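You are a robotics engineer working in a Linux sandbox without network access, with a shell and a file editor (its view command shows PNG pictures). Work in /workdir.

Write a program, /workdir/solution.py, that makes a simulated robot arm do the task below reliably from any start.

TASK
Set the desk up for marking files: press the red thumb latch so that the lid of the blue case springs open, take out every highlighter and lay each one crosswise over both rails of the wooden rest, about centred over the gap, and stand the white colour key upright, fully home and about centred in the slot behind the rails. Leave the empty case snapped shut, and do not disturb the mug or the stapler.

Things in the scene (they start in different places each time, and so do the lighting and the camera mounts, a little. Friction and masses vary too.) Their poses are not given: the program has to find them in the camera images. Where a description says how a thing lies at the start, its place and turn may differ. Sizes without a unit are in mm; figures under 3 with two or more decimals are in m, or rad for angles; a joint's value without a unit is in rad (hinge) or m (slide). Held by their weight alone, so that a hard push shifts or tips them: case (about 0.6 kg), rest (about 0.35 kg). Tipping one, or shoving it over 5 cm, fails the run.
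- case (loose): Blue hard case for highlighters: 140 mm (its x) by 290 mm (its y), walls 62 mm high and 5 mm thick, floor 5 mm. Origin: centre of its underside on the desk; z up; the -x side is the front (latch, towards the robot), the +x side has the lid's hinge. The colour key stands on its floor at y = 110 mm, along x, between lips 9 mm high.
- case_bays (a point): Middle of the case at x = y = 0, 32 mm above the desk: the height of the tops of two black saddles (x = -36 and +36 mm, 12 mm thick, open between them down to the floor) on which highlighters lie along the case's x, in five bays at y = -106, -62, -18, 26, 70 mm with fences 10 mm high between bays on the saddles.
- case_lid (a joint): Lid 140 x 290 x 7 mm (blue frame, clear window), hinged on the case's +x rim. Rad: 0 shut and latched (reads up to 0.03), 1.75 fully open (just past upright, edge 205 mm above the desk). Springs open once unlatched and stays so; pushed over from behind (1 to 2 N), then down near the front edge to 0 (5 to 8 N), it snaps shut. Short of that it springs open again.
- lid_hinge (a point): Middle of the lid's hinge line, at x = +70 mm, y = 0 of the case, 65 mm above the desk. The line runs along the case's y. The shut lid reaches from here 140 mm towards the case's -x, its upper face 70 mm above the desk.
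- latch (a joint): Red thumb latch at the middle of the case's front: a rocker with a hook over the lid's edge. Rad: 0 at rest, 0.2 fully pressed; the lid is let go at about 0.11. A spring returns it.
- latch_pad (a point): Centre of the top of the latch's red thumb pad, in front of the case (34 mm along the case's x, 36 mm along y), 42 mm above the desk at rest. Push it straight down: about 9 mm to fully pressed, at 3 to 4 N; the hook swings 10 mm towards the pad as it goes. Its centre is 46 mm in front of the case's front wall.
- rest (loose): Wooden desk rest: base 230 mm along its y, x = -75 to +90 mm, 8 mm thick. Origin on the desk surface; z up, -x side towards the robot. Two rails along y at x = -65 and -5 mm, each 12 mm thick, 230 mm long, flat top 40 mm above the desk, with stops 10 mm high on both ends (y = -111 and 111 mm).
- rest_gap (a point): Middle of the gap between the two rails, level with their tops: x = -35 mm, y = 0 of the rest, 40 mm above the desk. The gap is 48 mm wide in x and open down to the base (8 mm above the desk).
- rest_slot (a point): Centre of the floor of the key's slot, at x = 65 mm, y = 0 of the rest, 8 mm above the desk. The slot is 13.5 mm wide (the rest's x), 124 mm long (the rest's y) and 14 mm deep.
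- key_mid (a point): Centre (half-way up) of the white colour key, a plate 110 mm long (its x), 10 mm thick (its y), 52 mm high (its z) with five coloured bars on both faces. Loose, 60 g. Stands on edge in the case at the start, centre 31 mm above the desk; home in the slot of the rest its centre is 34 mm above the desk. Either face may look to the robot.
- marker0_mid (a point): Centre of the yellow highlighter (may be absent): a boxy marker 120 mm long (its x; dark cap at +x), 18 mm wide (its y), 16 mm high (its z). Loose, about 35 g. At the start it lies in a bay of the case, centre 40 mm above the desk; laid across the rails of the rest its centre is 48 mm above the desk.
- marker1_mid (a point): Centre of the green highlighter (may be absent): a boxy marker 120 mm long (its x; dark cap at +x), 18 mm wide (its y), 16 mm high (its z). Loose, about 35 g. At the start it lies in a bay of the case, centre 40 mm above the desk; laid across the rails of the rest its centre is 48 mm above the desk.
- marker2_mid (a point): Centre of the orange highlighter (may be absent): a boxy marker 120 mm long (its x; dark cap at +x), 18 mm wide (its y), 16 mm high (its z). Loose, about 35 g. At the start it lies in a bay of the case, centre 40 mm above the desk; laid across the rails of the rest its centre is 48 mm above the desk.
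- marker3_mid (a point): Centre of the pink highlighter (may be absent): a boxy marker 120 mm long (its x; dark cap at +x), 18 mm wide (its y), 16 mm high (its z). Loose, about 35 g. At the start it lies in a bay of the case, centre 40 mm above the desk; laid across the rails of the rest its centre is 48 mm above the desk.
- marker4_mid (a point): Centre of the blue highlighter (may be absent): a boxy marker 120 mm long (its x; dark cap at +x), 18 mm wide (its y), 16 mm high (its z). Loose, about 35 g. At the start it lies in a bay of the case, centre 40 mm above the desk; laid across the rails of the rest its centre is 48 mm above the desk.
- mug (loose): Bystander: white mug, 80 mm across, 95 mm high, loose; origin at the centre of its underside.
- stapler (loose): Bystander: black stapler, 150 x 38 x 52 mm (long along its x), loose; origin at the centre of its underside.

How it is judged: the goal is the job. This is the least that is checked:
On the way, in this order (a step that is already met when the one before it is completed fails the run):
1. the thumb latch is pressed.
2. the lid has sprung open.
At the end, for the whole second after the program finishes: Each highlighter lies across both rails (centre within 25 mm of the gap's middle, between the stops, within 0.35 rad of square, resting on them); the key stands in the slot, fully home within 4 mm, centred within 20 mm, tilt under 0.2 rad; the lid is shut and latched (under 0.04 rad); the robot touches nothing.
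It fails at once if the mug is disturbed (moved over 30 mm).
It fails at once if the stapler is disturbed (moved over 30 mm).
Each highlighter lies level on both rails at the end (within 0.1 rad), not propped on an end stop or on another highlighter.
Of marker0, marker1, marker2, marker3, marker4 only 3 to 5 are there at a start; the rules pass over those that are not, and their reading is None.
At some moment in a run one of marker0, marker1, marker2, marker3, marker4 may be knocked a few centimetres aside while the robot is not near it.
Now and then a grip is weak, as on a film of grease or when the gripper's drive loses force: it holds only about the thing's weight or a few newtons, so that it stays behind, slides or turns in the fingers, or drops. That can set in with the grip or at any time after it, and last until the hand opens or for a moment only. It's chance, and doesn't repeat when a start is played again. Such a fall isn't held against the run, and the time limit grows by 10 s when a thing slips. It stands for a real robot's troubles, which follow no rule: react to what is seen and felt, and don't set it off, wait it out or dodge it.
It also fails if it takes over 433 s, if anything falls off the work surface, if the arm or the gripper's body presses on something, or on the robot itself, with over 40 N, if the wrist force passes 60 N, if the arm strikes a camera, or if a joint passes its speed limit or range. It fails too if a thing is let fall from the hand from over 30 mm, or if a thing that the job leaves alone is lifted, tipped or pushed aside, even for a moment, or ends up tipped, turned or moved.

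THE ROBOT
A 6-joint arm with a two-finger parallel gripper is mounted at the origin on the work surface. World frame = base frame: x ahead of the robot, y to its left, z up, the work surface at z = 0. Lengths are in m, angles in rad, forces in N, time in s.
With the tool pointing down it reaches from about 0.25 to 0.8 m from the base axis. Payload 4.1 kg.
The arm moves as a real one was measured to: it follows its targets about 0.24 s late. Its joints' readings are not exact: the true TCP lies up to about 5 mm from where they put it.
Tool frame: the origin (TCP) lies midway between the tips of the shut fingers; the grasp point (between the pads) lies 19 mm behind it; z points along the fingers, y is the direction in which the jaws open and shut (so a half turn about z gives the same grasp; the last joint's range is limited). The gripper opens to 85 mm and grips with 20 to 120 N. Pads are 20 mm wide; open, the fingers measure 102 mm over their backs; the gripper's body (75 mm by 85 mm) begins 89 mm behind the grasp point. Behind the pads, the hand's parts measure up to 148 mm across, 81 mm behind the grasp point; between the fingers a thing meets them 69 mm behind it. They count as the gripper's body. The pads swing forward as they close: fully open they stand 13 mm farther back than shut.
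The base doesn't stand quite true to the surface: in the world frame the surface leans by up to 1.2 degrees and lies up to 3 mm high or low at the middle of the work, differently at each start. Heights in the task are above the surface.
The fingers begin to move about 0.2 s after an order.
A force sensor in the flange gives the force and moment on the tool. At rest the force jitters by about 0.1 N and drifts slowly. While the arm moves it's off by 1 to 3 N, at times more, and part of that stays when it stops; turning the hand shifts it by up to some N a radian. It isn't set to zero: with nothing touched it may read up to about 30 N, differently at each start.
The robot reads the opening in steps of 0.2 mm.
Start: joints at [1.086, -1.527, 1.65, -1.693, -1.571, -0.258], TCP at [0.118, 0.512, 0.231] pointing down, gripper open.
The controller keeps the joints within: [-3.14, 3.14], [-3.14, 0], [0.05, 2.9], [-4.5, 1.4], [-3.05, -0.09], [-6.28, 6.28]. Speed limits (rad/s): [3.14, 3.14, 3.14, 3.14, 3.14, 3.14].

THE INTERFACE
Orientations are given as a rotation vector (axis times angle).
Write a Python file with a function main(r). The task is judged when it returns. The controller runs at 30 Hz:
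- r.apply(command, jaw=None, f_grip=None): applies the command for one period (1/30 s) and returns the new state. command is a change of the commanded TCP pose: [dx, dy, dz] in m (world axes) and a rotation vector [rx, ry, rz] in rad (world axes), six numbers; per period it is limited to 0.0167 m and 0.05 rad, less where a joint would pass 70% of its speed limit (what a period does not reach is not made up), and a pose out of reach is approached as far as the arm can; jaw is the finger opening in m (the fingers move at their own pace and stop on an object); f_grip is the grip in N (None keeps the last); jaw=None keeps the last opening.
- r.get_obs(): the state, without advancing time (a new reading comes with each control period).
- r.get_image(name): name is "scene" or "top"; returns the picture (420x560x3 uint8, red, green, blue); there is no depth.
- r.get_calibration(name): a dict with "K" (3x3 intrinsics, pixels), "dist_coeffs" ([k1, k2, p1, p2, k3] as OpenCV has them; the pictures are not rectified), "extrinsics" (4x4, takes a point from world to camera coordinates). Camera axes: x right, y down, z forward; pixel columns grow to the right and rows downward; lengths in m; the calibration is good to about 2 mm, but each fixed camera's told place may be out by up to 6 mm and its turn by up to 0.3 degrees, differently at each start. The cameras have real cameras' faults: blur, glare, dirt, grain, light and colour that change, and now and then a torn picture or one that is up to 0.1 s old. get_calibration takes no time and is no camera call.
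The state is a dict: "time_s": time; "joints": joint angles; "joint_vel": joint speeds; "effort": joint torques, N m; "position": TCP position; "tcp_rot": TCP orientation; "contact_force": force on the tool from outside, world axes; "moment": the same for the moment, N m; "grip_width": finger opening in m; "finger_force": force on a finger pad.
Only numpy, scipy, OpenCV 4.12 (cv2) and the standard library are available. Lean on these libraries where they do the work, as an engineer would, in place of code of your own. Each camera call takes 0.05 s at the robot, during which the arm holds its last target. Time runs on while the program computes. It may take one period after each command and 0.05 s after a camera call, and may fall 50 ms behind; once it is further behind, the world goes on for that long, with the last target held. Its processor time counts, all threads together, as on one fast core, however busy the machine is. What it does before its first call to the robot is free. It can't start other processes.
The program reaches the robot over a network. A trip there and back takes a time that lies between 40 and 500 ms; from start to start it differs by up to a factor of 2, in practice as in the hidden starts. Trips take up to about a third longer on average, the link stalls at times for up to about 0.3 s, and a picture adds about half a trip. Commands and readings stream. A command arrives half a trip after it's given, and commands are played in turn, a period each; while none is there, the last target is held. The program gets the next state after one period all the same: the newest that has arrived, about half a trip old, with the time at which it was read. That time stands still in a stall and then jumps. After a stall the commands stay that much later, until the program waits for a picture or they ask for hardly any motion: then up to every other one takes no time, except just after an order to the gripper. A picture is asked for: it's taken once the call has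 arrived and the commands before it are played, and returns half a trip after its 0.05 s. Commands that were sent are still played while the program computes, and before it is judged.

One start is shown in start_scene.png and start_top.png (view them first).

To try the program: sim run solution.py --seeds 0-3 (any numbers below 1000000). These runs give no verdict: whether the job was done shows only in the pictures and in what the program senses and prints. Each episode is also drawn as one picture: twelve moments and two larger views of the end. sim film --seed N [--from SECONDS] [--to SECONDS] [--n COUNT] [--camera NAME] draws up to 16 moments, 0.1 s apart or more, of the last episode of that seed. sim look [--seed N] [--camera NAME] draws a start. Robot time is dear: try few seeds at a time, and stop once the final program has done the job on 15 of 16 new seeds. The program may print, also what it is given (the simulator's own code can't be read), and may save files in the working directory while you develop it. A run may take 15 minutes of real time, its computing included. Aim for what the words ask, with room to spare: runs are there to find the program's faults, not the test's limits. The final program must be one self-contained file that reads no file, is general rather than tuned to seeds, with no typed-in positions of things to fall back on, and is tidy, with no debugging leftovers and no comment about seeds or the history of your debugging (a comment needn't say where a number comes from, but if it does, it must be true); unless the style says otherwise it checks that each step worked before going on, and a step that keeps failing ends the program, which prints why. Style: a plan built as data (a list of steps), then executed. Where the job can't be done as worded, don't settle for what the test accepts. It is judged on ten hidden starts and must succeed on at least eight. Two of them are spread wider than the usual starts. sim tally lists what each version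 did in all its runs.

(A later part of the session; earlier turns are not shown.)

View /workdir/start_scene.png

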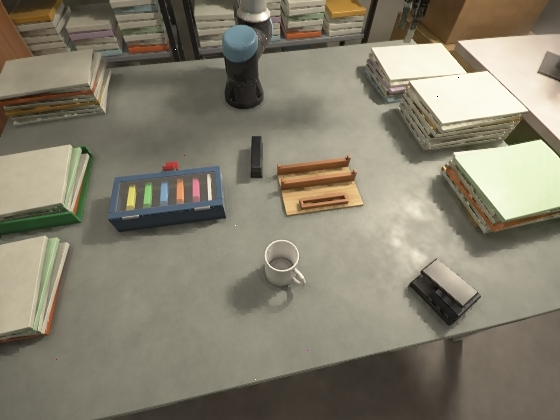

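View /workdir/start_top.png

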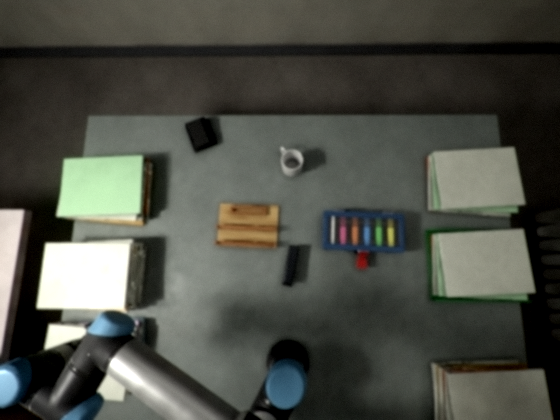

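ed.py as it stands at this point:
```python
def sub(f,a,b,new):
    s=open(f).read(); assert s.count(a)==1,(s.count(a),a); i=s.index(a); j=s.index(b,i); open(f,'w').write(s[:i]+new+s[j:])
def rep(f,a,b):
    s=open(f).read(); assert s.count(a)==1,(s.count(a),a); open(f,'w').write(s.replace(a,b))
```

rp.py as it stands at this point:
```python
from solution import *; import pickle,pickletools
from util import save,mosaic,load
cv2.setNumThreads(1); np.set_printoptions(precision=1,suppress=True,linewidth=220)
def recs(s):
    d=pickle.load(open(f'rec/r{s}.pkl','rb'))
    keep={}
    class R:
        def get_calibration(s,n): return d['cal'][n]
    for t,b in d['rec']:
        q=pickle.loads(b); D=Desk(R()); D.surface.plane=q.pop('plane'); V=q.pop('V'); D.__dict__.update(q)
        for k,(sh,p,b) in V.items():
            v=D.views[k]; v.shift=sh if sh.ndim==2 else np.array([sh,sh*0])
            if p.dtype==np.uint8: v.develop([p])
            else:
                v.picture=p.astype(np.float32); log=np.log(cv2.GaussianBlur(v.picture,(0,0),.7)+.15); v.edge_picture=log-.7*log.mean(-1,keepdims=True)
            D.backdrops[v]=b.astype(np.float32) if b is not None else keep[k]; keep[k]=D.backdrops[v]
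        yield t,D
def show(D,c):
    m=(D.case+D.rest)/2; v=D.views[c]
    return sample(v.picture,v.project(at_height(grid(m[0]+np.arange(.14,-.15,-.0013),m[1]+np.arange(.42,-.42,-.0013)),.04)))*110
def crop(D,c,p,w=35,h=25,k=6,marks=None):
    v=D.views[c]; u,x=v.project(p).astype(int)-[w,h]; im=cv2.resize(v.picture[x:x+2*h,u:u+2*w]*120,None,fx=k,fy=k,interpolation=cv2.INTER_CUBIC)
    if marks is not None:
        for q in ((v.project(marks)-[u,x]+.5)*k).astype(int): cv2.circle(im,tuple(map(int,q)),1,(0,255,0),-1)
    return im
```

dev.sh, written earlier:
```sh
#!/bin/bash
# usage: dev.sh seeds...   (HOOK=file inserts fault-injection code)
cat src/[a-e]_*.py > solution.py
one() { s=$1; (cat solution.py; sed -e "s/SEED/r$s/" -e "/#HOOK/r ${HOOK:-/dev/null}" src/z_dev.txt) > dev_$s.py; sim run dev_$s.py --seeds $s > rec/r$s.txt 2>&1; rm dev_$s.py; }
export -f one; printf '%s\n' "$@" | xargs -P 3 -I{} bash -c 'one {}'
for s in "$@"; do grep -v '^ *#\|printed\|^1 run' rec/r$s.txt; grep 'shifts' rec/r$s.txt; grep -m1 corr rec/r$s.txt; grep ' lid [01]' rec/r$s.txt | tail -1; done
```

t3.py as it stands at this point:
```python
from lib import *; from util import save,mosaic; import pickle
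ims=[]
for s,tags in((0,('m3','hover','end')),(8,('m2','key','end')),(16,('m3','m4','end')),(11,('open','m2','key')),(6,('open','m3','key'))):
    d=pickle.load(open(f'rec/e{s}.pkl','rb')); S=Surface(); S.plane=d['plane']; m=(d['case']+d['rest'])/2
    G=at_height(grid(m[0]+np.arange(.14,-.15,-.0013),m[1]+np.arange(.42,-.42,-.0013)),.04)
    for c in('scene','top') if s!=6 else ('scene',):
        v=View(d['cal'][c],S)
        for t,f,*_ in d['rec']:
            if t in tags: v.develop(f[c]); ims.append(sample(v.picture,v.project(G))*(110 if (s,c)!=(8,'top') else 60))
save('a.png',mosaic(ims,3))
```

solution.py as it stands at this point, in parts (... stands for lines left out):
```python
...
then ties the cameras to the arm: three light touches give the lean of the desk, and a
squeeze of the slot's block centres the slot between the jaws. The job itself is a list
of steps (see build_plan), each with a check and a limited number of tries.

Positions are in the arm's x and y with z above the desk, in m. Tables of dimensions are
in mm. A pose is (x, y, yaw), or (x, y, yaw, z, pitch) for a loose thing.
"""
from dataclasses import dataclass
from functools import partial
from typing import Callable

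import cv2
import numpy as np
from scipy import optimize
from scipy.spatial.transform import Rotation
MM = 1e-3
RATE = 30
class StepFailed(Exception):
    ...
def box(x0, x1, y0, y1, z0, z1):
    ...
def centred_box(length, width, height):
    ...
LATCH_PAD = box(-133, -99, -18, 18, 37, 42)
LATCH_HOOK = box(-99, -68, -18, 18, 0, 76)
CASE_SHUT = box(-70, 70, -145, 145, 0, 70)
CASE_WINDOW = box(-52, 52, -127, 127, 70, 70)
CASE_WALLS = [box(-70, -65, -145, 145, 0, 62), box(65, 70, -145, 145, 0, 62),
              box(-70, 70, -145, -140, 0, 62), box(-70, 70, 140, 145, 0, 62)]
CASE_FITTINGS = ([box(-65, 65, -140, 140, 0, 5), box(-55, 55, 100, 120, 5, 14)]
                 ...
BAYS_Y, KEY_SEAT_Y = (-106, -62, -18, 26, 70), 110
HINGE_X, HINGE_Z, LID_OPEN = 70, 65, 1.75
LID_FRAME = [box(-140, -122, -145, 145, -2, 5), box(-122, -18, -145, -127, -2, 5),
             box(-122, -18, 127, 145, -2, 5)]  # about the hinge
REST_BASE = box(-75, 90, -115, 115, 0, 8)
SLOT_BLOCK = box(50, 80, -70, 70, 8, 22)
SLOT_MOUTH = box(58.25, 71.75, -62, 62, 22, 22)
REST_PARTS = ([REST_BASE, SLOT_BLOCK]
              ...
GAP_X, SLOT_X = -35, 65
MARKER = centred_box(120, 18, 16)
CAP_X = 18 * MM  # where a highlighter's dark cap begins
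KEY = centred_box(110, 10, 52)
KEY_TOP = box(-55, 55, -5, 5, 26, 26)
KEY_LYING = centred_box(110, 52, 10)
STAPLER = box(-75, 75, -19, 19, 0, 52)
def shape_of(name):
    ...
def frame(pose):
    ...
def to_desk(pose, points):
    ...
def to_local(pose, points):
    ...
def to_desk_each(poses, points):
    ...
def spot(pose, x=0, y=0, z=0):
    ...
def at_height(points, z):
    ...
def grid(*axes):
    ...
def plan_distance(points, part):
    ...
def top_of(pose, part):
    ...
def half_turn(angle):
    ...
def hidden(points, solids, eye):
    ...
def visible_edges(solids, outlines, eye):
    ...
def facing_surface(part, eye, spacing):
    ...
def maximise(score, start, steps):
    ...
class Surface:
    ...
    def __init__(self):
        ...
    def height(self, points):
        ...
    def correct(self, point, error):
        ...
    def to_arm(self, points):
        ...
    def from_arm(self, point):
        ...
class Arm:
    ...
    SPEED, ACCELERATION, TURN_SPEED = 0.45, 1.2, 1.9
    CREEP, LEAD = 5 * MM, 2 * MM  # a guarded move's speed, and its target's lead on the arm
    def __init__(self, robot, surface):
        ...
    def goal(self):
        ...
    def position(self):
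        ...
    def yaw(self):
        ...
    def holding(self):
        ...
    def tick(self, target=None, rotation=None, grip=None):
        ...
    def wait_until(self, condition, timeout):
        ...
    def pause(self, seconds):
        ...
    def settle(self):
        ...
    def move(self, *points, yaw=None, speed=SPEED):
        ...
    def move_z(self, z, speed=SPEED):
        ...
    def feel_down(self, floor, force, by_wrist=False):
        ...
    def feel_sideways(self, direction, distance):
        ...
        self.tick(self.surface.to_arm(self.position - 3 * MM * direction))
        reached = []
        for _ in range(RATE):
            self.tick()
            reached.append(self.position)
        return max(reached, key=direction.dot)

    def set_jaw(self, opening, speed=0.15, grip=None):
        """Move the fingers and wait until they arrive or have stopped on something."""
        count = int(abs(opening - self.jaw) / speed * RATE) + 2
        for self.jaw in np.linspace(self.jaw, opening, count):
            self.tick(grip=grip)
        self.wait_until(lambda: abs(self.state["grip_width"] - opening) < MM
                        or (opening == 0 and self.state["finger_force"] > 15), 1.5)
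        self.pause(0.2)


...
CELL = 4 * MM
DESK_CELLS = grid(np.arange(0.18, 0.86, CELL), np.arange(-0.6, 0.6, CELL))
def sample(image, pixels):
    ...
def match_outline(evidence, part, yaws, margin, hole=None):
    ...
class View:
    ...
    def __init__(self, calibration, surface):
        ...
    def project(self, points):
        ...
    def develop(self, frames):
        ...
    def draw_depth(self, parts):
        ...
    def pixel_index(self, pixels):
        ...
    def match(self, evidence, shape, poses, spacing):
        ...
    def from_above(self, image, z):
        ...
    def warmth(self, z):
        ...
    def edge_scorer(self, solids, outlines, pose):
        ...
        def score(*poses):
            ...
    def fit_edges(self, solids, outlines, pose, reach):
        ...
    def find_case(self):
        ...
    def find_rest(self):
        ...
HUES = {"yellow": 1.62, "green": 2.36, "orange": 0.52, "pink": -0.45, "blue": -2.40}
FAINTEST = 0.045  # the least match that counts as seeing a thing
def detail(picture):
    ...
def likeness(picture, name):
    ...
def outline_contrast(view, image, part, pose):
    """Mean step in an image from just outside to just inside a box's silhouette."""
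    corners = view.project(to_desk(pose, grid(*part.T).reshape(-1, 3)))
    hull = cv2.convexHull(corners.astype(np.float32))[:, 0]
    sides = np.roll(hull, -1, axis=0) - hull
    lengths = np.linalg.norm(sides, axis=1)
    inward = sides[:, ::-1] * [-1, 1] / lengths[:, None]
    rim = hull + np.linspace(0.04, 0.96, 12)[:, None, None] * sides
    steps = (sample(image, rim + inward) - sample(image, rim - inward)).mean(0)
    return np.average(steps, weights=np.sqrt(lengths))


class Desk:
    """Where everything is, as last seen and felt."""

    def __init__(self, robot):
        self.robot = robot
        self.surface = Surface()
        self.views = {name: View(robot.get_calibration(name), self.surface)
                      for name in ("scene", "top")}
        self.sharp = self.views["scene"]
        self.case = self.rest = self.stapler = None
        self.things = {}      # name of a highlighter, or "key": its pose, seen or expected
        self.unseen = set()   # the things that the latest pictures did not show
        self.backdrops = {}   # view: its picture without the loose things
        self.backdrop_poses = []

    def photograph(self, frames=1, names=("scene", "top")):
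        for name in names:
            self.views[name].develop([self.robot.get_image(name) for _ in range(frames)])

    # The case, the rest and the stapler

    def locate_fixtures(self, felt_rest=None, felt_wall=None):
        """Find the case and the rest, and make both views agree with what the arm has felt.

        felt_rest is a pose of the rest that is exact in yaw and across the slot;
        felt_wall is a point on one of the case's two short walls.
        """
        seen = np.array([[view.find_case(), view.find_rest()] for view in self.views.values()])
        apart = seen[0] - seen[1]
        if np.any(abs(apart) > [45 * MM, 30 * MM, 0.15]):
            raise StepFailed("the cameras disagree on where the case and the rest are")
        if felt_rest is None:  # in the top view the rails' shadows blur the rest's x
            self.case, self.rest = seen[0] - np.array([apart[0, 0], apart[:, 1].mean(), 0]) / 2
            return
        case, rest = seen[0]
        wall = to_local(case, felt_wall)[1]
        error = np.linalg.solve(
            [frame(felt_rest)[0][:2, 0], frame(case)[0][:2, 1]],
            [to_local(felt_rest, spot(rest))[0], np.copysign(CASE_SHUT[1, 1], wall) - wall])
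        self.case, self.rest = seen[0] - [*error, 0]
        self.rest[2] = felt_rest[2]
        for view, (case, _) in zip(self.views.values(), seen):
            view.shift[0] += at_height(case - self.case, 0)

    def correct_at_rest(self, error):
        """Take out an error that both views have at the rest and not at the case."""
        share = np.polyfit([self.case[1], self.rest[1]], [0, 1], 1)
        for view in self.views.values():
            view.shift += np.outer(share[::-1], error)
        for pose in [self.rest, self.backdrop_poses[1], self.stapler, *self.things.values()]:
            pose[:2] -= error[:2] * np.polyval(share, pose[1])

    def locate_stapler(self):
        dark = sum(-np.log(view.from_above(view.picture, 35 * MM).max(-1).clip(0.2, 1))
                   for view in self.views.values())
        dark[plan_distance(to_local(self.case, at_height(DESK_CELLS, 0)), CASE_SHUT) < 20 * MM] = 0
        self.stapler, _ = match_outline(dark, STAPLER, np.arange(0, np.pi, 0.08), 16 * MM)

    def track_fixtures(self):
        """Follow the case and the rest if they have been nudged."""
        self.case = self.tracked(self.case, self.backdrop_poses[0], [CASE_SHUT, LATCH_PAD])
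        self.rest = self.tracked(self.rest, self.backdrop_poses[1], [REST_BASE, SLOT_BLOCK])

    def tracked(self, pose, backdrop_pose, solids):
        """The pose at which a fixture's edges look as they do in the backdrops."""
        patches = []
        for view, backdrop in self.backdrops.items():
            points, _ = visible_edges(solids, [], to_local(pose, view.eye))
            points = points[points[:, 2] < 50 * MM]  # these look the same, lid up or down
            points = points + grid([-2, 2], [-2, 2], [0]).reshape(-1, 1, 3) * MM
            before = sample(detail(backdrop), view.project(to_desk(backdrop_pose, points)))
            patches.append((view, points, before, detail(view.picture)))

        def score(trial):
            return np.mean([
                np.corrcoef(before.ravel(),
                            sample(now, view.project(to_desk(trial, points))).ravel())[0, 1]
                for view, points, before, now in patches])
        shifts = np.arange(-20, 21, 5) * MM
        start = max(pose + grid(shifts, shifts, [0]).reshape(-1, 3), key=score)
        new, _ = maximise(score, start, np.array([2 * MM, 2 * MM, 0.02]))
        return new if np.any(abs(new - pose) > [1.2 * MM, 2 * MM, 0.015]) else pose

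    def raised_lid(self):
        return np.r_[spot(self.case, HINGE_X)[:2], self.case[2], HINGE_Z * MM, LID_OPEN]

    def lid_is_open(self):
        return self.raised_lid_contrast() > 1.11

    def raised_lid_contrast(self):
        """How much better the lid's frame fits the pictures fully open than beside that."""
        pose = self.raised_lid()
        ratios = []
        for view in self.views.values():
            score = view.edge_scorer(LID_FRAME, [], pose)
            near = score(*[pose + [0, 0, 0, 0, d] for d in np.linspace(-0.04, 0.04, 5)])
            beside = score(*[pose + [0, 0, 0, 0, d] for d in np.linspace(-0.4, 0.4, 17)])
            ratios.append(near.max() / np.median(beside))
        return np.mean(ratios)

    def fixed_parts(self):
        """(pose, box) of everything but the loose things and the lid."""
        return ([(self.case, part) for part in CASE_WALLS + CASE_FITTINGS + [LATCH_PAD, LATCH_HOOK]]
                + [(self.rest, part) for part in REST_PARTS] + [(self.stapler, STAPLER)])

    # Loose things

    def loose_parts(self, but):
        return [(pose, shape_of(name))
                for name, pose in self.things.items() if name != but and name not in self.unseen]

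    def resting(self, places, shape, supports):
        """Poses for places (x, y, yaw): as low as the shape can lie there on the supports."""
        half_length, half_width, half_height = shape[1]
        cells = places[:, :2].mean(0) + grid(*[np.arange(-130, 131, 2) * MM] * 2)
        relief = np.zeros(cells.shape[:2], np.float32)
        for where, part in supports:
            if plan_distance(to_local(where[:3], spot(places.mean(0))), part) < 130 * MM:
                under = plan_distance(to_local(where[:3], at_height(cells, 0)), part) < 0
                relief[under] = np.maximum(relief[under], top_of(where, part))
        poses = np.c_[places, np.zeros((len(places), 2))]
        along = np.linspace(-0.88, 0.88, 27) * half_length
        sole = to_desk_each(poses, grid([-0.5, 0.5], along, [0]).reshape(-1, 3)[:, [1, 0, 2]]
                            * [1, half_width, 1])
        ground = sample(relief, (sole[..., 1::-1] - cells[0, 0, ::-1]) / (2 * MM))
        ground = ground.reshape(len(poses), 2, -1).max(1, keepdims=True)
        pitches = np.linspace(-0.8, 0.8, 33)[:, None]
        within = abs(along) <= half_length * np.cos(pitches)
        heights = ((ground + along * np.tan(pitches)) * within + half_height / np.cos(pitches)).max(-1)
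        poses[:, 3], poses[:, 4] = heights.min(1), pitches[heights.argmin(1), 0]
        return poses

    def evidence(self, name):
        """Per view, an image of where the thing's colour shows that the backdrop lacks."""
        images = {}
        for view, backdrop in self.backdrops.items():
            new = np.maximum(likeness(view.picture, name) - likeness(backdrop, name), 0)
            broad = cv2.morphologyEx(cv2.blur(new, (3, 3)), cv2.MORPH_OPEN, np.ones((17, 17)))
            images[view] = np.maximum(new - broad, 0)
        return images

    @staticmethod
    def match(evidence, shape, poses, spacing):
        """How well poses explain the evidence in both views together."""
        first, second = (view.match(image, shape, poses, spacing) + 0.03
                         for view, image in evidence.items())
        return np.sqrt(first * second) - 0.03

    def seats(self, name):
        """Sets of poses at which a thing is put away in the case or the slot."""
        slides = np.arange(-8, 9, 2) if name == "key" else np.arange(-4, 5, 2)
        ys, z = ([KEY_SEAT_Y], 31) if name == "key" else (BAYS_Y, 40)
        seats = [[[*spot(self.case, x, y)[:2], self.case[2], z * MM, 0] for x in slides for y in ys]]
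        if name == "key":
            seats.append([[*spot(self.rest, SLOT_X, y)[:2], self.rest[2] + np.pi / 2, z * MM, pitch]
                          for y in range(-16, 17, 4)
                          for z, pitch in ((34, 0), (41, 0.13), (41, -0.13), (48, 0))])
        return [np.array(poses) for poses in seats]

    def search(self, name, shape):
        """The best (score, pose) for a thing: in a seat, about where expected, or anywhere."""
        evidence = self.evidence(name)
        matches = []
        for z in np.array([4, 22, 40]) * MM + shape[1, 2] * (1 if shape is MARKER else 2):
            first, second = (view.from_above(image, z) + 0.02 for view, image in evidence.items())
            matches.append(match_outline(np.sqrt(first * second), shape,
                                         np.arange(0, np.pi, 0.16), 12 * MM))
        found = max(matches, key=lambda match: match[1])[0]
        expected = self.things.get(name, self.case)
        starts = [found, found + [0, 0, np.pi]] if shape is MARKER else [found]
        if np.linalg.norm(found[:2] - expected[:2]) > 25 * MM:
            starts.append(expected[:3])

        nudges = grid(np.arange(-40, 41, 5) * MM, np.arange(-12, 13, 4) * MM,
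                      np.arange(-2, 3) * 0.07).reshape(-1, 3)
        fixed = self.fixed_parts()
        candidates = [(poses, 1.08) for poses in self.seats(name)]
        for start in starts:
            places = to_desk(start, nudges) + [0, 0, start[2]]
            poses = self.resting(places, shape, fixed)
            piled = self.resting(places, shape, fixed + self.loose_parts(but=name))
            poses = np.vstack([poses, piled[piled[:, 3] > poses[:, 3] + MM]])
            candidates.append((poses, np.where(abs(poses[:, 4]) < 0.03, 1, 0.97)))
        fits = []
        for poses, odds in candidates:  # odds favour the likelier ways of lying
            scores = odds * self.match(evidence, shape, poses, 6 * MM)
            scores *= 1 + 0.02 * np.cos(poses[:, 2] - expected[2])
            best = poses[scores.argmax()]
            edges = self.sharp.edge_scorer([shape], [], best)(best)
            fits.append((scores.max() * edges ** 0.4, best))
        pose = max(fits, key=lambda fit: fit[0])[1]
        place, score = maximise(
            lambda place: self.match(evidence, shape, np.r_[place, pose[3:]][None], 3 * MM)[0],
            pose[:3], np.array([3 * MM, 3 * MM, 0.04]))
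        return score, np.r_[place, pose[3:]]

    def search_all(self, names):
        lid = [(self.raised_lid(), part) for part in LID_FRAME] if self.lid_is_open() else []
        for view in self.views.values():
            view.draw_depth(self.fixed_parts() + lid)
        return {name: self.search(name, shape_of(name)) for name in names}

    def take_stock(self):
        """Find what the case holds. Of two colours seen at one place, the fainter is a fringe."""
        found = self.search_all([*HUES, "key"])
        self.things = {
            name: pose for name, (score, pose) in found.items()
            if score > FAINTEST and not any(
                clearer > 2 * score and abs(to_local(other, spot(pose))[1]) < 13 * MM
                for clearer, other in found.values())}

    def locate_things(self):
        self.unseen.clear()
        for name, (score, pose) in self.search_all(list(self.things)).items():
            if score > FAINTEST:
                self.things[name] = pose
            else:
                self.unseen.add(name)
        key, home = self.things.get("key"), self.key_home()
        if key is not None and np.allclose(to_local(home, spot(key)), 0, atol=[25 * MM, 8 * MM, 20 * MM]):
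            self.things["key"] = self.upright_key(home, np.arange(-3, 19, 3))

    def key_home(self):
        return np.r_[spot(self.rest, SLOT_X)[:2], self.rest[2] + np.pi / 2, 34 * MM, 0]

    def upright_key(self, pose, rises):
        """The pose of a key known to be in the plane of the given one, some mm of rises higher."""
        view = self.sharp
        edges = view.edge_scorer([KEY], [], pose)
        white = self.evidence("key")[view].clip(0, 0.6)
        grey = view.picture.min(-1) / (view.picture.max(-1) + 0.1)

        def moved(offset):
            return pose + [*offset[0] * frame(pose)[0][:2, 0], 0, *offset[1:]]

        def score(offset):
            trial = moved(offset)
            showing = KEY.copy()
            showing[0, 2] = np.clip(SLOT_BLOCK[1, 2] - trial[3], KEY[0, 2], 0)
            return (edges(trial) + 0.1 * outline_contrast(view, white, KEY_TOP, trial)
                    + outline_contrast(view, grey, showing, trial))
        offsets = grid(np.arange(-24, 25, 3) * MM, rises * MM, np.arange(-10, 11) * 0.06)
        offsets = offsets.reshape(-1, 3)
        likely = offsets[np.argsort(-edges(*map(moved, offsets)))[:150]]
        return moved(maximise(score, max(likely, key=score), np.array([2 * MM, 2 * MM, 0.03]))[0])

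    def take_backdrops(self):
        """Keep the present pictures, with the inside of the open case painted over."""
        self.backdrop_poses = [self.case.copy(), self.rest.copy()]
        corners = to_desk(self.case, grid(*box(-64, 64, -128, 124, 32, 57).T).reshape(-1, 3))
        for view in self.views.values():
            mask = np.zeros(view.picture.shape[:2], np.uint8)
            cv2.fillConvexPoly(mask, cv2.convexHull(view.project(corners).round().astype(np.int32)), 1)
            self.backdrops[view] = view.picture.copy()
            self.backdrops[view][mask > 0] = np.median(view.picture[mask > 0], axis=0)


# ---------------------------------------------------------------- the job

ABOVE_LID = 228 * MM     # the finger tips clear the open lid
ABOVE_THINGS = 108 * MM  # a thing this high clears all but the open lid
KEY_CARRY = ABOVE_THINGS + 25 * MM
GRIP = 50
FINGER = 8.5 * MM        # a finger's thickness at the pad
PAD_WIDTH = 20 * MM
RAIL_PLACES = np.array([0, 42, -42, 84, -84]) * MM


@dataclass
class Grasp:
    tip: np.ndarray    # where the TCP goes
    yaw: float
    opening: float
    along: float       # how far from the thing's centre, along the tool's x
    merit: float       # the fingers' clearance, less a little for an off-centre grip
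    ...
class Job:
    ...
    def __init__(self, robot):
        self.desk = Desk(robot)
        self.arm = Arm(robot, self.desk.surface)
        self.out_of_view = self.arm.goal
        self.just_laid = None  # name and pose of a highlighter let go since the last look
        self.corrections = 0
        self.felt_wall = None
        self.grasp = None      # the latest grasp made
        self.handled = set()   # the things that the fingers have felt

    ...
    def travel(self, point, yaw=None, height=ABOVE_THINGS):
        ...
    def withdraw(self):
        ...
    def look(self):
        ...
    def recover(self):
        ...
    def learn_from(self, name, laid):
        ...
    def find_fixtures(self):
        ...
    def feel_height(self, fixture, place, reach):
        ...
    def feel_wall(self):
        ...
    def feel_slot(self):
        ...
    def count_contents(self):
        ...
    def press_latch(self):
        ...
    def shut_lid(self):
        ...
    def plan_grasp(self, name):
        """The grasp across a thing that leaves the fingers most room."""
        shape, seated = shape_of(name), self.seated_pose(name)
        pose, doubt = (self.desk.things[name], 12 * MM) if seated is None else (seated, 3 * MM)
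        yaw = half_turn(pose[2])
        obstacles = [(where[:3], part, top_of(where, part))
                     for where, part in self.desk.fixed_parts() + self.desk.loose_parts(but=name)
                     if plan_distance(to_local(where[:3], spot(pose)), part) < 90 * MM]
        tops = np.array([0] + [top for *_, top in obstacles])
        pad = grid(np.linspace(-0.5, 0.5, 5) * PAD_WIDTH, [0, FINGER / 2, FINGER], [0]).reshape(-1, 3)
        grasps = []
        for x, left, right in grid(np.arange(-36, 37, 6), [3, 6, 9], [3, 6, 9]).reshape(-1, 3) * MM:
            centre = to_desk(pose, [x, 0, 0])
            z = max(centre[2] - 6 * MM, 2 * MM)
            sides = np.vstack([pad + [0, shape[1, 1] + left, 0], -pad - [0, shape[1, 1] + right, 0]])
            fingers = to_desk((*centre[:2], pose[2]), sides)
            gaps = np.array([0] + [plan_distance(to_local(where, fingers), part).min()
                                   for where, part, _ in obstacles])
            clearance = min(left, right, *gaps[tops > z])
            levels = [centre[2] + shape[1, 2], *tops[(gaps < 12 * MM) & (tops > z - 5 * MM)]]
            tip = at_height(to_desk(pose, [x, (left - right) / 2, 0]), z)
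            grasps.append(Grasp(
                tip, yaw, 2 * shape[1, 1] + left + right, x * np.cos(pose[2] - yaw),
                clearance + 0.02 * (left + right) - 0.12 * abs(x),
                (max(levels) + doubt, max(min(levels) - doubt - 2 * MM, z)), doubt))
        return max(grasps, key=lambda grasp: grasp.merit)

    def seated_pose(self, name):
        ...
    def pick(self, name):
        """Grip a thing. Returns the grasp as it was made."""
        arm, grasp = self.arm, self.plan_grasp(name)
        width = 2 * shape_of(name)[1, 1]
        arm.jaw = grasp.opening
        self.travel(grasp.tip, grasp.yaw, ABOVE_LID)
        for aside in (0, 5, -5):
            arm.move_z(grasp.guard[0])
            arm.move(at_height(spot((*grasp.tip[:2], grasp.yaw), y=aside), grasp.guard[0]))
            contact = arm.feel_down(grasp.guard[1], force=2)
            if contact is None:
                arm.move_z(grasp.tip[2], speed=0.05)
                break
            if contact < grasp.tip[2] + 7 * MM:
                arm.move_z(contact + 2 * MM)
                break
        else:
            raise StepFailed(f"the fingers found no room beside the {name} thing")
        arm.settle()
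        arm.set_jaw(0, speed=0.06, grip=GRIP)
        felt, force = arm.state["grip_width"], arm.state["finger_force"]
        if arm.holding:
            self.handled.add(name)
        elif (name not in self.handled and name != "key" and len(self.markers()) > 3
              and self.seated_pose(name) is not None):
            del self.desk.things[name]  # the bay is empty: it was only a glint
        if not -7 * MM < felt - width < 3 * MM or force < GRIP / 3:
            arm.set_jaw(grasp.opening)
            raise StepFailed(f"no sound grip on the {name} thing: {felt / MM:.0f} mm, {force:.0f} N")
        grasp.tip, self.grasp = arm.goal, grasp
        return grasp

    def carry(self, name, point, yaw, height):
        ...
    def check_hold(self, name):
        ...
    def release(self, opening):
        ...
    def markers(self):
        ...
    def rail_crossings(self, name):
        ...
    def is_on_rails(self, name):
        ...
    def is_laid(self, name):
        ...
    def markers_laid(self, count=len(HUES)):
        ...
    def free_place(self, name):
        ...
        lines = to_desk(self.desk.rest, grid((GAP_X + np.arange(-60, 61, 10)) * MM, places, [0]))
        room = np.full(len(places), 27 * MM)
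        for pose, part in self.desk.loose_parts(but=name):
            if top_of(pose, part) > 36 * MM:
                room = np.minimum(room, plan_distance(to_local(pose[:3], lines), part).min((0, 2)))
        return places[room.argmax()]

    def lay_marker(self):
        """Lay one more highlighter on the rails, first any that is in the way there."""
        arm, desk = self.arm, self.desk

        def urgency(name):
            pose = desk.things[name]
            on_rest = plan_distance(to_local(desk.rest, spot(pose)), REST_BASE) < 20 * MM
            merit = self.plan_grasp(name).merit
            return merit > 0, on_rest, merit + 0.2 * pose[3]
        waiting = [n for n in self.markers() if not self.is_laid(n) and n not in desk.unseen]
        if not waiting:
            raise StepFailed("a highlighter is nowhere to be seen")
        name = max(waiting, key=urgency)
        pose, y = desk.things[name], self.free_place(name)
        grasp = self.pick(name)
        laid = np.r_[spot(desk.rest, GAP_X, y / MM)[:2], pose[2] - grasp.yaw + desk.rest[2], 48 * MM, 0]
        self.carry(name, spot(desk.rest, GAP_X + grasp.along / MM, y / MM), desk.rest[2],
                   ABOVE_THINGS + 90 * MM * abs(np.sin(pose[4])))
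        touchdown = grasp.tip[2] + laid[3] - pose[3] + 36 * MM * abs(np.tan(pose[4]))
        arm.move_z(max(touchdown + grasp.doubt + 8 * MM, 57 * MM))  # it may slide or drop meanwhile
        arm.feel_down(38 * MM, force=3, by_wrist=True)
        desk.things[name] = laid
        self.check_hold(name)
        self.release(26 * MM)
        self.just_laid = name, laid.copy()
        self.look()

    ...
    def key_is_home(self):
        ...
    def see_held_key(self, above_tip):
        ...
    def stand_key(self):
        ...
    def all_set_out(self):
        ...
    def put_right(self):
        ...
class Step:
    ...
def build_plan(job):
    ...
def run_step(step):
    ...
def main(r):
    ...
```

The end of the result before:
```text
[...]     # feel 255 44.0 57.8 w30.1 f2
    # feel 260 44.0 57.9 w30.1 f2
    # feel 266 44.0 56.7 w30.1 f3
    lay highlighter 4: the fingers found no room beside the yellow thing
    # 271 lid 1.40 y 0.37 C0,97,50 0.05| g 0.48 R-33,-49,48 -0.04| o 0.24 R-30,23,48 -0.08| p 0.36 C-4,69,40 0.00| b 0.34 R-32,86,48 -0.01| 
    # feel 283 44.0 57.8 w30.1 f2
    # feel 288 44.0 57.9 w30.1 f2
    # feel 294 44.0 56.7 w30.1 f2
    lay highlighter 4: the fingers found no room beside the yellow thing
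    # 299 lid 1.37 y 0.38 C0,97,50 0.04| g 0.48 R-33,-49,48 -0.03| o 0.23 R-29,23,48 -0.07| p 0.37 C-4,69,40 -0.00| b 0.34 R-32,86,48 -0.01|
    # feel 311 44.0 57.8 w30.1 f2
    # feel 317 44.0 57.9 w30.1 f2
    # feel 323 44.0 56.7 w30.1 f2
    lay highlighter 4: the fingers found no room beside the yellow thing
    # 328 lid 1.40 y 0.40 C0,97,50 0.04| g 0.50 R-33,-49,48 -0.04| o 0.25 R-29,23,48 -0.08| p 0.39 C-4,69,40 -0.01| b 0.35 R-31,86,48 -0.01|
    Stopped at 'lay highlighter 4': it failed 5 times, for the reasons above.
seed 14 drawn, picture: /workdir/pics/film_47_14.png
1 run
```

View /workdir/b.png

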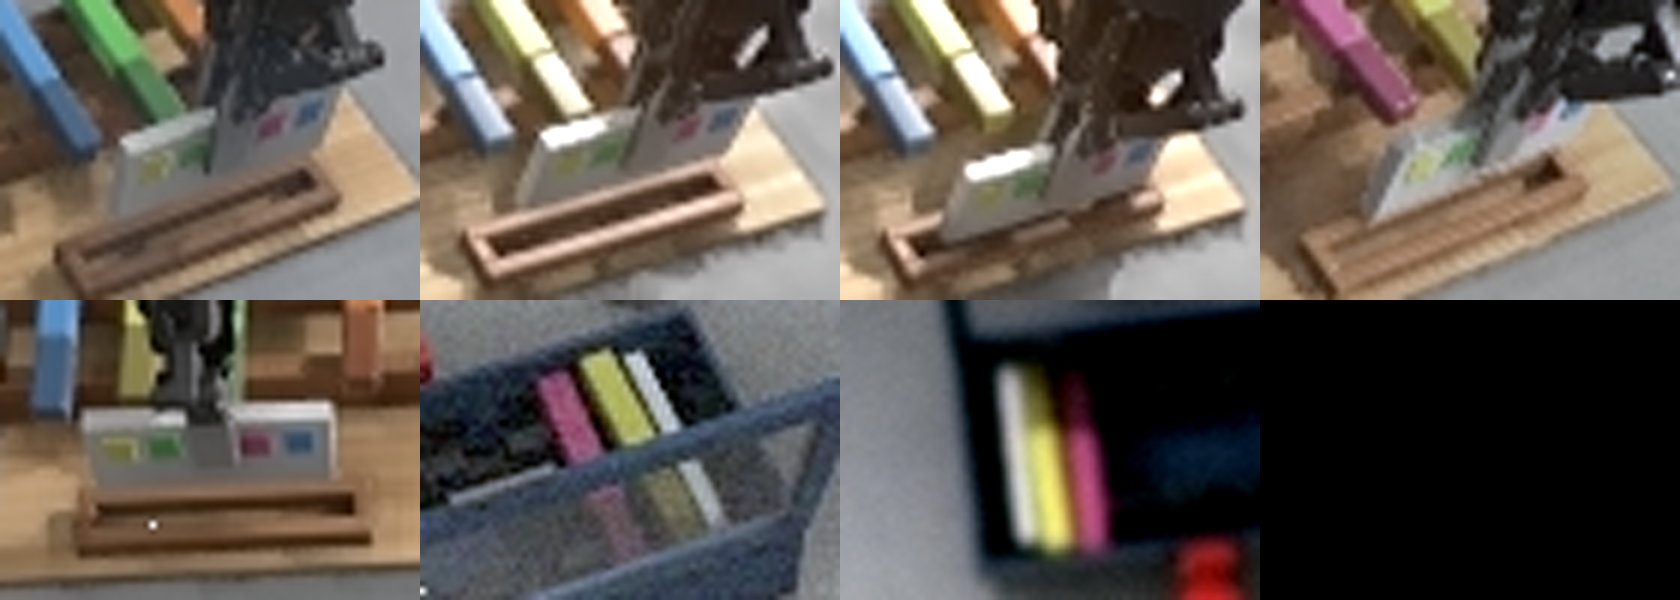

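```bash
cd /workdir; python3 - <<'E'
from ed import *
G='src/a_geom.py';A='src/b_arm.py'; D='src/d_desk.py'; V='src/c_view.py'; J='src/e_job.py'; Z='src/z_dev.txt'
sub(D,"    def upright_key","    def take_backdrops",'''    def upright_key(self, pose, rises):
        """The pose of a key that is in the plane of the given one, higher by one of rises (mm).

        It is taken to be level at the given height unless the picture clearly says otherwise.
        """
        view = self.sharp
        edges = view.edge_scorer([KEY], [], pose)
        white = self.evidence("key")[view].clip(0, 0.6)
        grey = view.picture.min(-1) / (view.picture.max(-1) + 0.1)

        def moved(offset):
            along, up, pitch = (*offset, 0, 0)[:3]
            return pose + [*along * frame(pose)[0][:2, 0], 0, up, pitch]

        def score(offset):
            trial = moved(offset)
            showing = KEY.copy()
            showing[0, 2] = np.clip(SLOT_BLOCK[1, 2] - trial[3], KEY[0, 2], 0)
            return (edges(trial) + 0.2 * outline_contrast(view, white, KEY_TOP, trial)
                    + outline_contrast(view, grey, showing, trial))
        slides = np.arange(-24, 25, 3) * MM
        offsets = grid(slides, rises * MM, np.arange(-10, 11) * 0.06).reshape(-1, 3)
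        likely = offsets[np.argsort(-edges(*map(moved, offsets)))[:200]]
        free, free_score = maximise(score, max(likely, key=score), np.array([2 * MM, 2 * MM, 0.03]))
        level = max(grid(np.arange(-24, 25) * MM, np.arange(-2, 3, 2) * MM).reshape(-1, 2), key=score)
        print('# keyfit',free*1e3,level*1e3,'%.2f'%(free_score/score(level)))
        return moved(free if free_score > 1.2 * score(level) else level)

''')
rep(A,"    def set_jaw",'''    def drag(self, shift):
        """Slide the shut fingers sideways, keeping a light press on what lies under them."""
        count = int(np.linalg.norm(shift) / (8 * MM) * RATE)
        floor = self.goal[2] - 1.5 * MM
        for step in [shift * 0] * RATE + [shift / count] * count:
            rise = np.clip(self.state["finger_force"] - 1.5, -1.5, 3) * 0.03 * MM / 6
            goal = self.goal + step
            self.tick(self.surface.to_arm(at_height(goal, max(goal[2] + rise, floor))))
        self.pause(0.6)

    def set_jaw''')
rep(J,"    def lay_marker",'''    def drag_clear(self, name):
        """Draw a highlighter by its top away from whatever leaves the fingers no room."""
        pose = self.desk.things[name]
        obstacles = [(where[:3], part) for where, part in self.desk.parts(but=name)
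                     if top_of(where, part) > pose[3]]

        def room(side):
            beside = np.array([spot(pose, x, side * y) for x in (-40, 0, 40) for y in (14, 24)])
            return np.min([plan_distance(to_local(where, beside), part)
                           for where, part in obstacles], axis=0, initial=1).sum()
        side = max((-1, 1), key=room)
        top = spot(pose, 0, side * 7, 8)
        self.arm.jaw = 0
        self.travel(top, half_turn(pose[2]), ABOVE_LID)
        self.arm.move_z(max(top[2] + 12 * MM, 65 * MM))
        if self.arm.feel_down(top[2] - 8 * MM, force=2) is not None:
            self.arm.drag(spot(pose, y=side * 22) - spot(pose))
        self.look()

    def lay_marker''')
rep(J,"return merit > 0, on_rest, merit + 0.2 * pose[3]","return -self.balked[name], merit > 0, on_rest, merit + 0.2 * pose[3]")
rep(J,"        pose, y = desk.things[name], self.free","""        if self.plan_grasp(name).merit < (3 if self.balked[name] else -2) * MM:
            self.drag_clear(name)
        pose, y = desk.things[name], self.free""")
rep(J,'            raise StepFailed(f"the fingers found','            self.balked[name] += 1\n            raise StepFailed(f"the fingers found')
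rep(J,"        self.handled = set()","        self.balked = Counter()  # per thing, how often the fingers found no room beside it\n        self.handled = set()")
rep(G,"from dataclasses","from collections import Counter\nfrom dataclasses")
rep(J,"self.desk.fixed_parts() + self.desk.loose_parts(but=name)","self.desk.parts(but=name)")
rep(D,"fixed + self.loose_parts(but=name))","self.parts(but=name))")
rep(D,"    def resting(","    def parts(self, but):\n        return self.fixed_parts() + self.loose_parts(but)\n\n    def resting(")
rep(J,"        for x, left, right in grid(np.arange(-36, 37, 6), [3, 6, 9], [3, 6, 9]).reshape(-1, 3) * MM:","        choices = grid(np.arange(-36, 37, 9), [2, 5, 9], [2, 5, 9], [0, 6]).reshape(-1, 4) * MM\n        for x, left, right, shallower in choices:")
rep(J,"max(centre[2] - 6 * MM, 2 * MM)","max(centre[2] - 6 * MM + shallower, 2 * MM)")
rep(J,"- 0.12 * abs(x),","- 0.12 * abs(x) - shallower,")
rep(J,"less a little for an off-centre grip","less some for an off-centre or shallow grip")
rep(J,"contact < grasp.tip[2] + 7 * MM","contact < grasp.tip[2] + 5 * MM")
rep(J,"arm.move_z(contact + 2 * MM)","arm.move_z(contact + 1.5 * MM)")
E
cat src/[a-e]_*.py > solution.py
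python3 - <<'E'
from rp import *
for s in (7,11,22,9,2):
    k=0
    for t,D in recs(s):
        if t[0]=='h': print(s,t,end=' '); D.upright_key(D.key_home()+[0,0,0,(.047,.0166)[k],0],np.arange(-27,10,3)); k+=1; print('   pretend slid 12',end=' '); D.upright_key(D.key_home()+[0,0,0,(.047,.0166)[k-1]+.012,0],np.arange(-27,10,3))
    print(s,'end',end=' ');D.upright_key(D.key_home(),np.arange(-3,19,3))
class R:
    def __init__(s,d): s.d=d
    def get_calibration(s,n): return s.d['cal'][n]
    def get_image(s,n): return s.f[n][0]
for s in (0,8,6,11,16,21):
    d=pickle.load(open(f'rec/e{s}.pkl','rb')); r=R(d); D=Desk(r); D.surface.plane=d['plane']
    for t,r.f,pos,yaw in d['rec'][1:]:
        D.photograph()
        if t=='ref': D.locate_fixtures(d['rest'],spot(d['case'],0,145)); D.take_backdrops()
        if t=='hover': print('e',s,t,end=' ');D.upright_key(D.key_home()+[0,0,0,.044,0],np.arange(-27,10,3))
        if t=='key': print('e',s,t,end=' ');D.upright_key(D.key_home(),np.arange(-3,19,3))
E
```

```text
7 h252 # keyfit [ -2.9  -5.8 164.9] [1. 2.] 1.00
   pretend slid 12 # keyfit [ -2.8 -17.9 156.7] [ 1. -2.] 1.38
7 end # keyfit [ 3.5 -0.4 -0.8] [3. 0.] 1.00
11 h196 # keyfit [ -1.5  -1.  -23.5] [-2. -2.] 1.01
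   pretend slid 12 # keyfit [ -1.5 -13.  -23.5] [-1. -2.] 1.59
11 end # keyfit [ -0.8   0.3 -12.3] [-1.  0.] 1.00
22 h177 # keyfit [ -5.5  -6.6 156.5] [-2.  2.] 1.13
   pretend slid 12 # keyfit [ -5.4 -18.6 157.2] [-4. -2.] 1.40
22 h189 # keyfit [  7.2   2.3 -17.6] [7. 2.] 1.00
   pretend slid 12 # keyfit [  7.2  -9.7 -16.7] [ 4. -2.] 1.49
22 end # keyfit [-1.9  3.1 14.7] [-1.  2.] 1.01
9 h257 # keyfit [ 0.6 -2.8 59.7] [ 0. -2.] 1.02
   pretend slid 12 # keyfit [  1.  -15.1  58.9] [-4. -2.] 1.33
9 end # keyfit [  1.1   0.6 -10.6] [1. 0.] 1.00
2 h263 # keyfit [ -0.6  -3.9 -27.8] [-1. -2.] 1.04
   pretend slid 12 # keyfit [ -0.6 -15.9 -27.8] [-3.  0.] 1.92
2 end # keyfit [ -0.4  -0.4 -21.2] [0. 0.] 1.01
e 0 hover # keyfit [-6.1  0.7  6.2] [-6.  0.] 1.01
e 0 key # keyfit [ -5.1   6.3 106. ] [-3.  2.] 1.24
e 8 hover # keyfit [-8.7  1.3  2.8] [-9.  2.] 1.01
e 8 key # keyfit [ -7.8   6.5 118.3] [-9.  2.] 1.32
e 6 hover # keyfit [-2.7  1.1  1. ] [-3.  2.] 1.01
e 6 key # keyfit [ -2.6  -1.9 -22.3] [-3. -2.] 1.01
e 11 hover # keyfit [ -3.3  -0.1 -28.1] [-3.  0.] 1.01
e 11 key # keyfit [ -3.2  -0.9 -10.9] [-3.  0.] 1.01
e 16 hover # keyfit [-4.1 -2.6 35.7] [-4. -2.] 1.02
e 16 key # keyfit [-3.7 -0.1 -1.7] [-4.  0.] 1.00
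e 21 hover # keyfit [-0.3  0.7  1.8] [0. 0.] 1.01
e 21 key # keyfit [ -0.3  -1.5 -17.7] [ 0. -2.] 1.01
```

```bash
cd /workdir; sed -i "/# keyfit/d; s/free_score > 1.2 \*/free_score > 1.15 */" src/d_desk.py
cat > hook_jam.txt <<'E'
    st=dict(n=0); c0=Job.carry
    def carry(s,name,*a):
        st['n']+=1
        if st['n']<=2:
            p=spot(s.desk.case,0,94.5,46) if st['n']==1 else spot(s.desk.case,-10,156*np.sign(s.desk.rest[1]),5)
            if st['n']==1: p[2]=.062
            else: p[2]=.066
            c0(s,name,p,s.desk.case[2],.09); s.arm.move_z(p[2]); s.arm.settle(); s.arm.set_jaw(.021); s.arm.move_z(.1); s.arm.set_jaw(0); print('INJECT jam',T()); s.check_hold(name)
        return c0(s,name,*a)
    Job.carry=carry
    wrap(Arm,'drag',lambda s,v,d:print('DRAG',T(),s.state['finger_force']))
E
(HOOK=hook_jam.txt ./dev.sh 15 20 > o1.txt &  sleep 3; HOOK=hook_drop.txt ./dev.sh 5 > o2.txt; wait); cat o1.txt o2.txt;  grep -h -A1 'DRAG\|slipped' rec/r{15,20}.txt | head -0; cut -c1-150 rec/r15.txt
```

```text
seed 15: stopped at 433.01 s: out of time (433.01 s, 24.21 s of it while the program computed)
  peaks (forces smoothed over 0.04 s; joint_speed as a share of its limit): {'wrist_N': 25.24, 'joint_speed': 0.55}
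    INJECT jam 88
    lay highlighter 1: the blue thing slipped out of the fingers
    INJECT jam 112
    lay highlighter 1: the green thing slipped out of the fingers
    DRAG 156 0.0
    lay highlighter 2: the fingers found no room beside the blue thing
    DRAG 205 0.0
    lay highlighter 2: the arm did not reach its target
    the arm did not reach its target
    DRAG 296 0.0
    lay highlighter 2: the arm did not reach its target
    the arm did not reach its target
    lay highlighter 2: the arm did not reach its target
    the arm did not reach its target
seed 15 drawn, picture: /workdir/pics/film_48_15.png
    # shifts [array([ 0.5, -2.9,  0. ]), array([-2.9,  1. ,  0. ])] [ 441.3  288.  -181. ] [ 433.8 -191.   -64.5]
    # corr 0.8
    # 427 lid 1.32 y 0.51 R-37,1,48 -0.01| g 0.36 C-10,-154,8 0.01| b 0.22 C7,93,50 -0.01| k 0.90 C-3,111,31 -0.01| C[ -2.1 -10.3   7.7]
seed 20: ran (301.97 s, 21.0 s of it while the program computed)
  peaks (forces smoothed over 0.04 s; joint_speed as a share of its limit): {'wrist_N': 22.66, 'joint_speed': 0.57}
    INJECT jam 98
    lay highlighter 1: the blue thing slipped out of the fingers
    INJECT jam 122
    lay highlighter 1: the yellow thing slipped out of the fingers
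    lay highlighter 2: no sound grip on the blue thing: 24 mm, 50 N
    lay highlighter 2: no sound grip on the blue thing: 24 mm, 50 N
    lay highlighter 2: no sound grip on the blue thing: 24 mm, 50 N
    lay highlighter 2: no sound grip on the blue thing: 24 mm, 50 N
    lay highlighter 2: no sound grip on the blue thing: 24 mm, 50 N
    Stopped at 'lay highlighter 2': it failed 5 times, for the reasons above.
seed 20 drawn, picture: /workdir/pics/film_49_20.png
    # shifts [array([ 4.4, -5.8,  0. ]), array([  1.4, -11. ,   0. ])] [ 482.3 -225.1    5.7] [478.8 238.4 191.2]
    # corr 2.2
    # 298 lid 1.39 y 0.52 C-6,162,8 -0.03| g 0.61 R-32,2,48 -0.00| b 0.34 C-1,96,50 0.03| k 1.26 C2,110,31 0.03| C[ 0.7 -3.2  8.5]
seed 5: ran (344.79 s, 27.77 s of it while the program computed)
  peaks (forces smoothed over 0.04 s; joint_speed as a share of its limit): {'wrist_N': 18.3, 'joint_speed': 0.56}
    INJECT drop 84
    lay highlighter 1: the blue thing slipped out of the fingers
    INJECT drop 135
    lay highlighter 2: the orange thing slipped out of the fingers
    INJECT drop 157
    lay highlighter 2: the yellow thing slipped out of the fingers
    lay highlighter 2: the pictures do not show it done
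    Done: highlighters yellow, orange, pink, blue laid, key in the slot, case shut.
seed 5 drawn, picture: /workdir/pics/film_50_5.png
    # shifts [array([ 1.1, -7.7,  0. ]), array([-2.7, -6.5,  0. ])] [ 551.5 -234.1  -84.6] [ 592.9  234.2 -180. ]
    # corr 1.0
    # 341 lid 0.97 y 0.46 R-33,84,48 3.13| o 0.35 R-34,1,48 0.03| p 0.51 R-33,41,48 -0.01| b 0.36 R-36,-83,48 0.01| k 0.87 R65,-1,34 1.57|
seed 15: stopped at 433.01 s: out of time (433.01 s, 24.21 s of it while the program computed)
  peaks (forces smoothed over 0.04 s; joint_speed as a share of its limit): {'wrist_N': 25.24, 'joint_speed': 0.55}
  printed:
    # feel 12 52.0 72.1 w-0.0 f4
    # feel 32 22.0 32.1 w0.0 f4
    # feel 38 15.0 22.4 w0.0 f3
    # feel 46 11.5 None w59.9 f0
    # shifts [array([ 0.5, -2.9,  0. ]), array([-2.9,  1. ,  0. ])] [ 441.3  288.  -181. ] [ 433.8 -191.   -64.5]
    # feel 64 32.0 34.5 w-0.0 f5
    # 68 lid 1.28 C[ 2.6 -0.2 -3.2]
    # 68 lid 1.29 y 0.39 C2,-62,40 -0.00| g 0.30 C4,-105,40 0.01| (o 0.001) (p 0.011) b 0.27 C4,-18,40 0.00| k 0.86 C-1,110,31 -0.01|
    # feel 80 43.0 None w36.1 f0
    INJECT jam 88
    lay highlighter 1: the blue thing slipped out of the fingers
    # 92 lid 1.29 y 0.39 C5,-63,40 -0.01| g 0.30 C4,-105,40 0.01| b 0.23 C4,94,50 0.01| k 0.92 C-2,110,31 -0.01|
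    # feel 104 43.0 None w36.1 f0
    INJECT jam 112
    lay highlighter 1: the green thing slipped out of the fingers
    # 116 lid 1.33 y 0.37 C2,-62,40 -0.00| g 0.36 C-8,-155,8 -0.04| b 0.23 C7,93,50 -0.02| k 0.91 C-2,110,31 -0.01|
    # feel 124 43.0 None w36.1 f0
    # feel 136 38.0 42.1 w14.4 f50
    # 142 lid 1.34 y 0.50 R-36,1,48 -0.01| g 0.35 C-8,-156,8 -0.04| b 0.22 C4,93,50 -0.02| k 0.91 C-4,110,31 -0.00|
    # corr 0.8
    # feel 151 50.0 58.5 w-0.0 f2
    DRAG 156 0.0
    # 159 lid 1.35 y 0.51 R-36,1,48 -0.01| g 0.35 C-8,-156,8 -0.03| b 0.22 C4,93,50 -0.01| k 0.92 C-2,111,31 -0.02|
    # feel 168 44.0 57.4 w28.9 f2
    # feel 173 44.0 57.3 w28.9 f3
    # feel 178 44.0 58.3 w28.9 f2
    lay highlighter 2: the fingers found no room beside the blue thing
    # 182 lid 1.33 y 0.50 R-37,1,48 -0.01| g 0.35 C-7,-156,8 -0.03| b 0.22 C7,93,50 -0.02| k 0.93 C-1,110,31 -0.01|
    # feel 201 8.0 16.1 w-0.0 f3
    DRAG 205 0.0
    # 208 lid 1.34 y 0.50 R-37,1,48 -0.01| g 0.35 C-8,-156,8 -0.04| b 0.22 C7,93,50 -0.02| k 0.92 C-1,110,31 -0.01|
    # feel 231 8.0 None w36.1 f0
    lay highlighter 2: the arm did not reach its target
    # feel 264 8.0 8.7 w19.3 f51
    the arm did not reach its target
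    # 272 lid 1.32 y 0.50 R-37,1,48 -0.01| g 0.34 C-7,-155,8 0.01| b 0.22 C4,93,50 0.01| k 0.94 C-2,110,31 -0.01| C[  2.5  -4.9 -20.8]
    # feel 291 8.0 16.1 w-0.0 f4
    DRAG 296 0.0
    # 299 lid 1.32 y 0.51 R-36,1,48 -0.01| g 0.34 C-6,-155,8 0.01| b 0.23 C4,93,50 -0.01| k 0.94 C-2,110,31 -0.01| C[  2.5  -4.9 -20.8]
    # feel 322 8.0 None w36.1 f0
    lay highlighter 2: the arm did not reach its target
    # feel 355 8.0 8.7 w19.3 f50
    the arm did not reach its target
    # 363 lid 1.32 y 0.51 R-36,1,48 -0.01| g 0.35 C-9,-154,8 0.02| b 0.23 C5,94,50 0.00| k 0.92 C-2,110,31 -0.01| C[  0.5  -8.1 -12.1]
    # feel 386 8.0 None w36.1 f0
    lay highlighter 2: the arm did not reach its target
    # feel 419 8.0 8.8 w19.3 f50
    the arm did not reach its target
    # 427 lid 1.32 y 0.51 R-37,1,48 -0.01| g 0.36 C-10,-154,8 0.01| b 0.22 C7,93,50 -0.01| k 0.90 C-3,111,31 -0.01| C[ -2.1 -10.3   7.7]
seed 15 drawn, picture: /workdir/pics/film_48_15.png
1 run
```

```bash
cd /workdir; python3 -c "
import pickle,numpy as np,os
np.set_printoptions(precision=1,suppress=True,linewidth=200)
L=pickle.load(open('rec/r15.pkl','rb'))['log']; print(L[-1,0])
for t in (150.5,200.5,230.5): print((L[L[:,0]>t][:170:10]*[1,1e3,1e3,1e3,1,1,1,1e3,1,1])[:,:9])"; grep -B4 -A3 'do not show' rec/r5.txt | cut -c1-150; sim film --seed 15 --from 200 --to 235 --n 6
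```

```text
221.2583
[[ 150.5  397.  -231.8  142.2    1.4   -3.     0.9   26.1    0. ]
 [ 150.9  396.9 -231.7  210.2   -0.4   -2.8    2.8   26.1    0. ]
 [ 151.2  391.4 -217.9  226.6    0.1   -4.6    1.9   26.1    0. ]
 [ 151.5  367.9 -152.8  228.6   -0.1   -3.2    2.3   26.1    0. ]
 [ 151.9  330.7  -47.3  229.1    1.    -3.9    3.1   26.1    0. ]
 [ 152.2  287.7   73.6  228.4    0.8   -2.7    1.8   26.1    0. ]
 [ 152.5  238.3  207.9  228.5    2.1   -3.9    2.5   26.1    0. ]
 [ 152.8  195.4  320.   229.5    0.9   -2.4    1.4   26.1    0. ]
 [ 153.2  147.7  439.9  229.3   -0.5   -2.4    2.6   26.1    0. ]
 [ 153.5  123.4  499.   228.3    1.2   -3.     1.8   26.1    0. ]
 [ 153.9  118.5  510.6  228.     1.1   -4.4    2.1   26.1    0. ]
 [ 156.4  118.   511.6  228.     1.3   -3.5    2.3   26.1    0. ]
 [ 156.7  118.8  510.8  228.     1.    -2.5    2.1   26.6    0. ]
 [ 157.   151.   482.4  228.1   -0.1   -2.8    1.9   35.9    0. ]
 [ 157.4  234.3  410.1  228.2    1.2   -2.     3.6   35.9    0. ]
 [ 157.7  331.   324.   228.1    1.4   -4.5    1.3   35.9    0. ]
 [ 158.   407.6  252.6  228.    -0.7   -3.9    2.7   35.9    0. ]]
[[ 200.5  471.3 -143.   228.2    0.2   -2.2    2.    24.     0. ]
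 [ 200.8  425.   -54.   229.    -1.    -1.4    1.9   24.     0. ]
 [ 201.2  365.7   60.3  228.8   -1.1   -0.3    1.2   24.     0. ]
 [ 201.5  294.7  194.7  228.2   -1.2    0.5    1.8   24.     0. ]
 [ 201.9  228.1  317.1  228.7   -3.1   -1.6    1.1   24.     0. ]
 [ 202.2  175.6  411.5  229.    -0.8   -1.5    1.2   24.     0. ]
 [ 202.5  133.   486.2  228.5   -1.3   -0.3    2.1   24.     0. ]
 [ 202.9  119.2  509.5  228.    -1.1   -1.     1.9   24.     0. ]
 [ 205.4  118.   511.6  228.    -1.    -1.2    2.5   24.     0. ]
 [ 205.8  119.7  510.5  228.    -1.    -0.5    2.2   14.4    0. ]
 [ 206.1  147.9  493.1  228.    -1.3    0.2    3.8    0.     0. ]
 [ 206.4  204.8  458.3  228.1   -1.6   -0.6    2.1    0.     0. ]
 [ 206.8  309.1  393.9  228.    -0.     0.1    1.9    0.     0. ]
 [ 207.1  392.4  341.6  228.1    0.9   -2.     2.5    0.     0. ]
 [ 207.4  481.4  284.7  228.3   -1.7   -4.4    1.7    0.     0. ]
 [ 207.8  542.8  244.9  228.1    0.1   -3.6    1.8    0.     0. ]
 [ 208.1  558.4  234.6  219.6    1.1   -3.6    3.7    0.     0. ]]
[]
    # feel 176 10.0 None w36.1 f0
    # feel 188 38.0 42.4 w14.4 f50
    # 193 lid 1.47 y 0.50 R-33,84,48 -3.14| o 0.29 R-17,-7,48 0.36| p 0.48 C4,-101,40 0.04| b 0.34 R-36,18,48 0.33| k 1.00 C-2,112,31 0.01|
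    # corr 0.0
    lay highlighter 2: the pictures do not show it done
    # feel 206 42.0 None w28.9 f0
    # feel 218 38.0 None w17.7 f4
    # 223 lid 1.48 y 0.50 R-33,84,48 -3.14| o 0.31 R-19,-5,48 0.37| p 0.49 C4,-101,40 0.04| b 0.37 R-37,-83,48 -0.00| k 1.01 C-2,112,31 0.01|
picture: /workdir/pics/part_1_15.png
```

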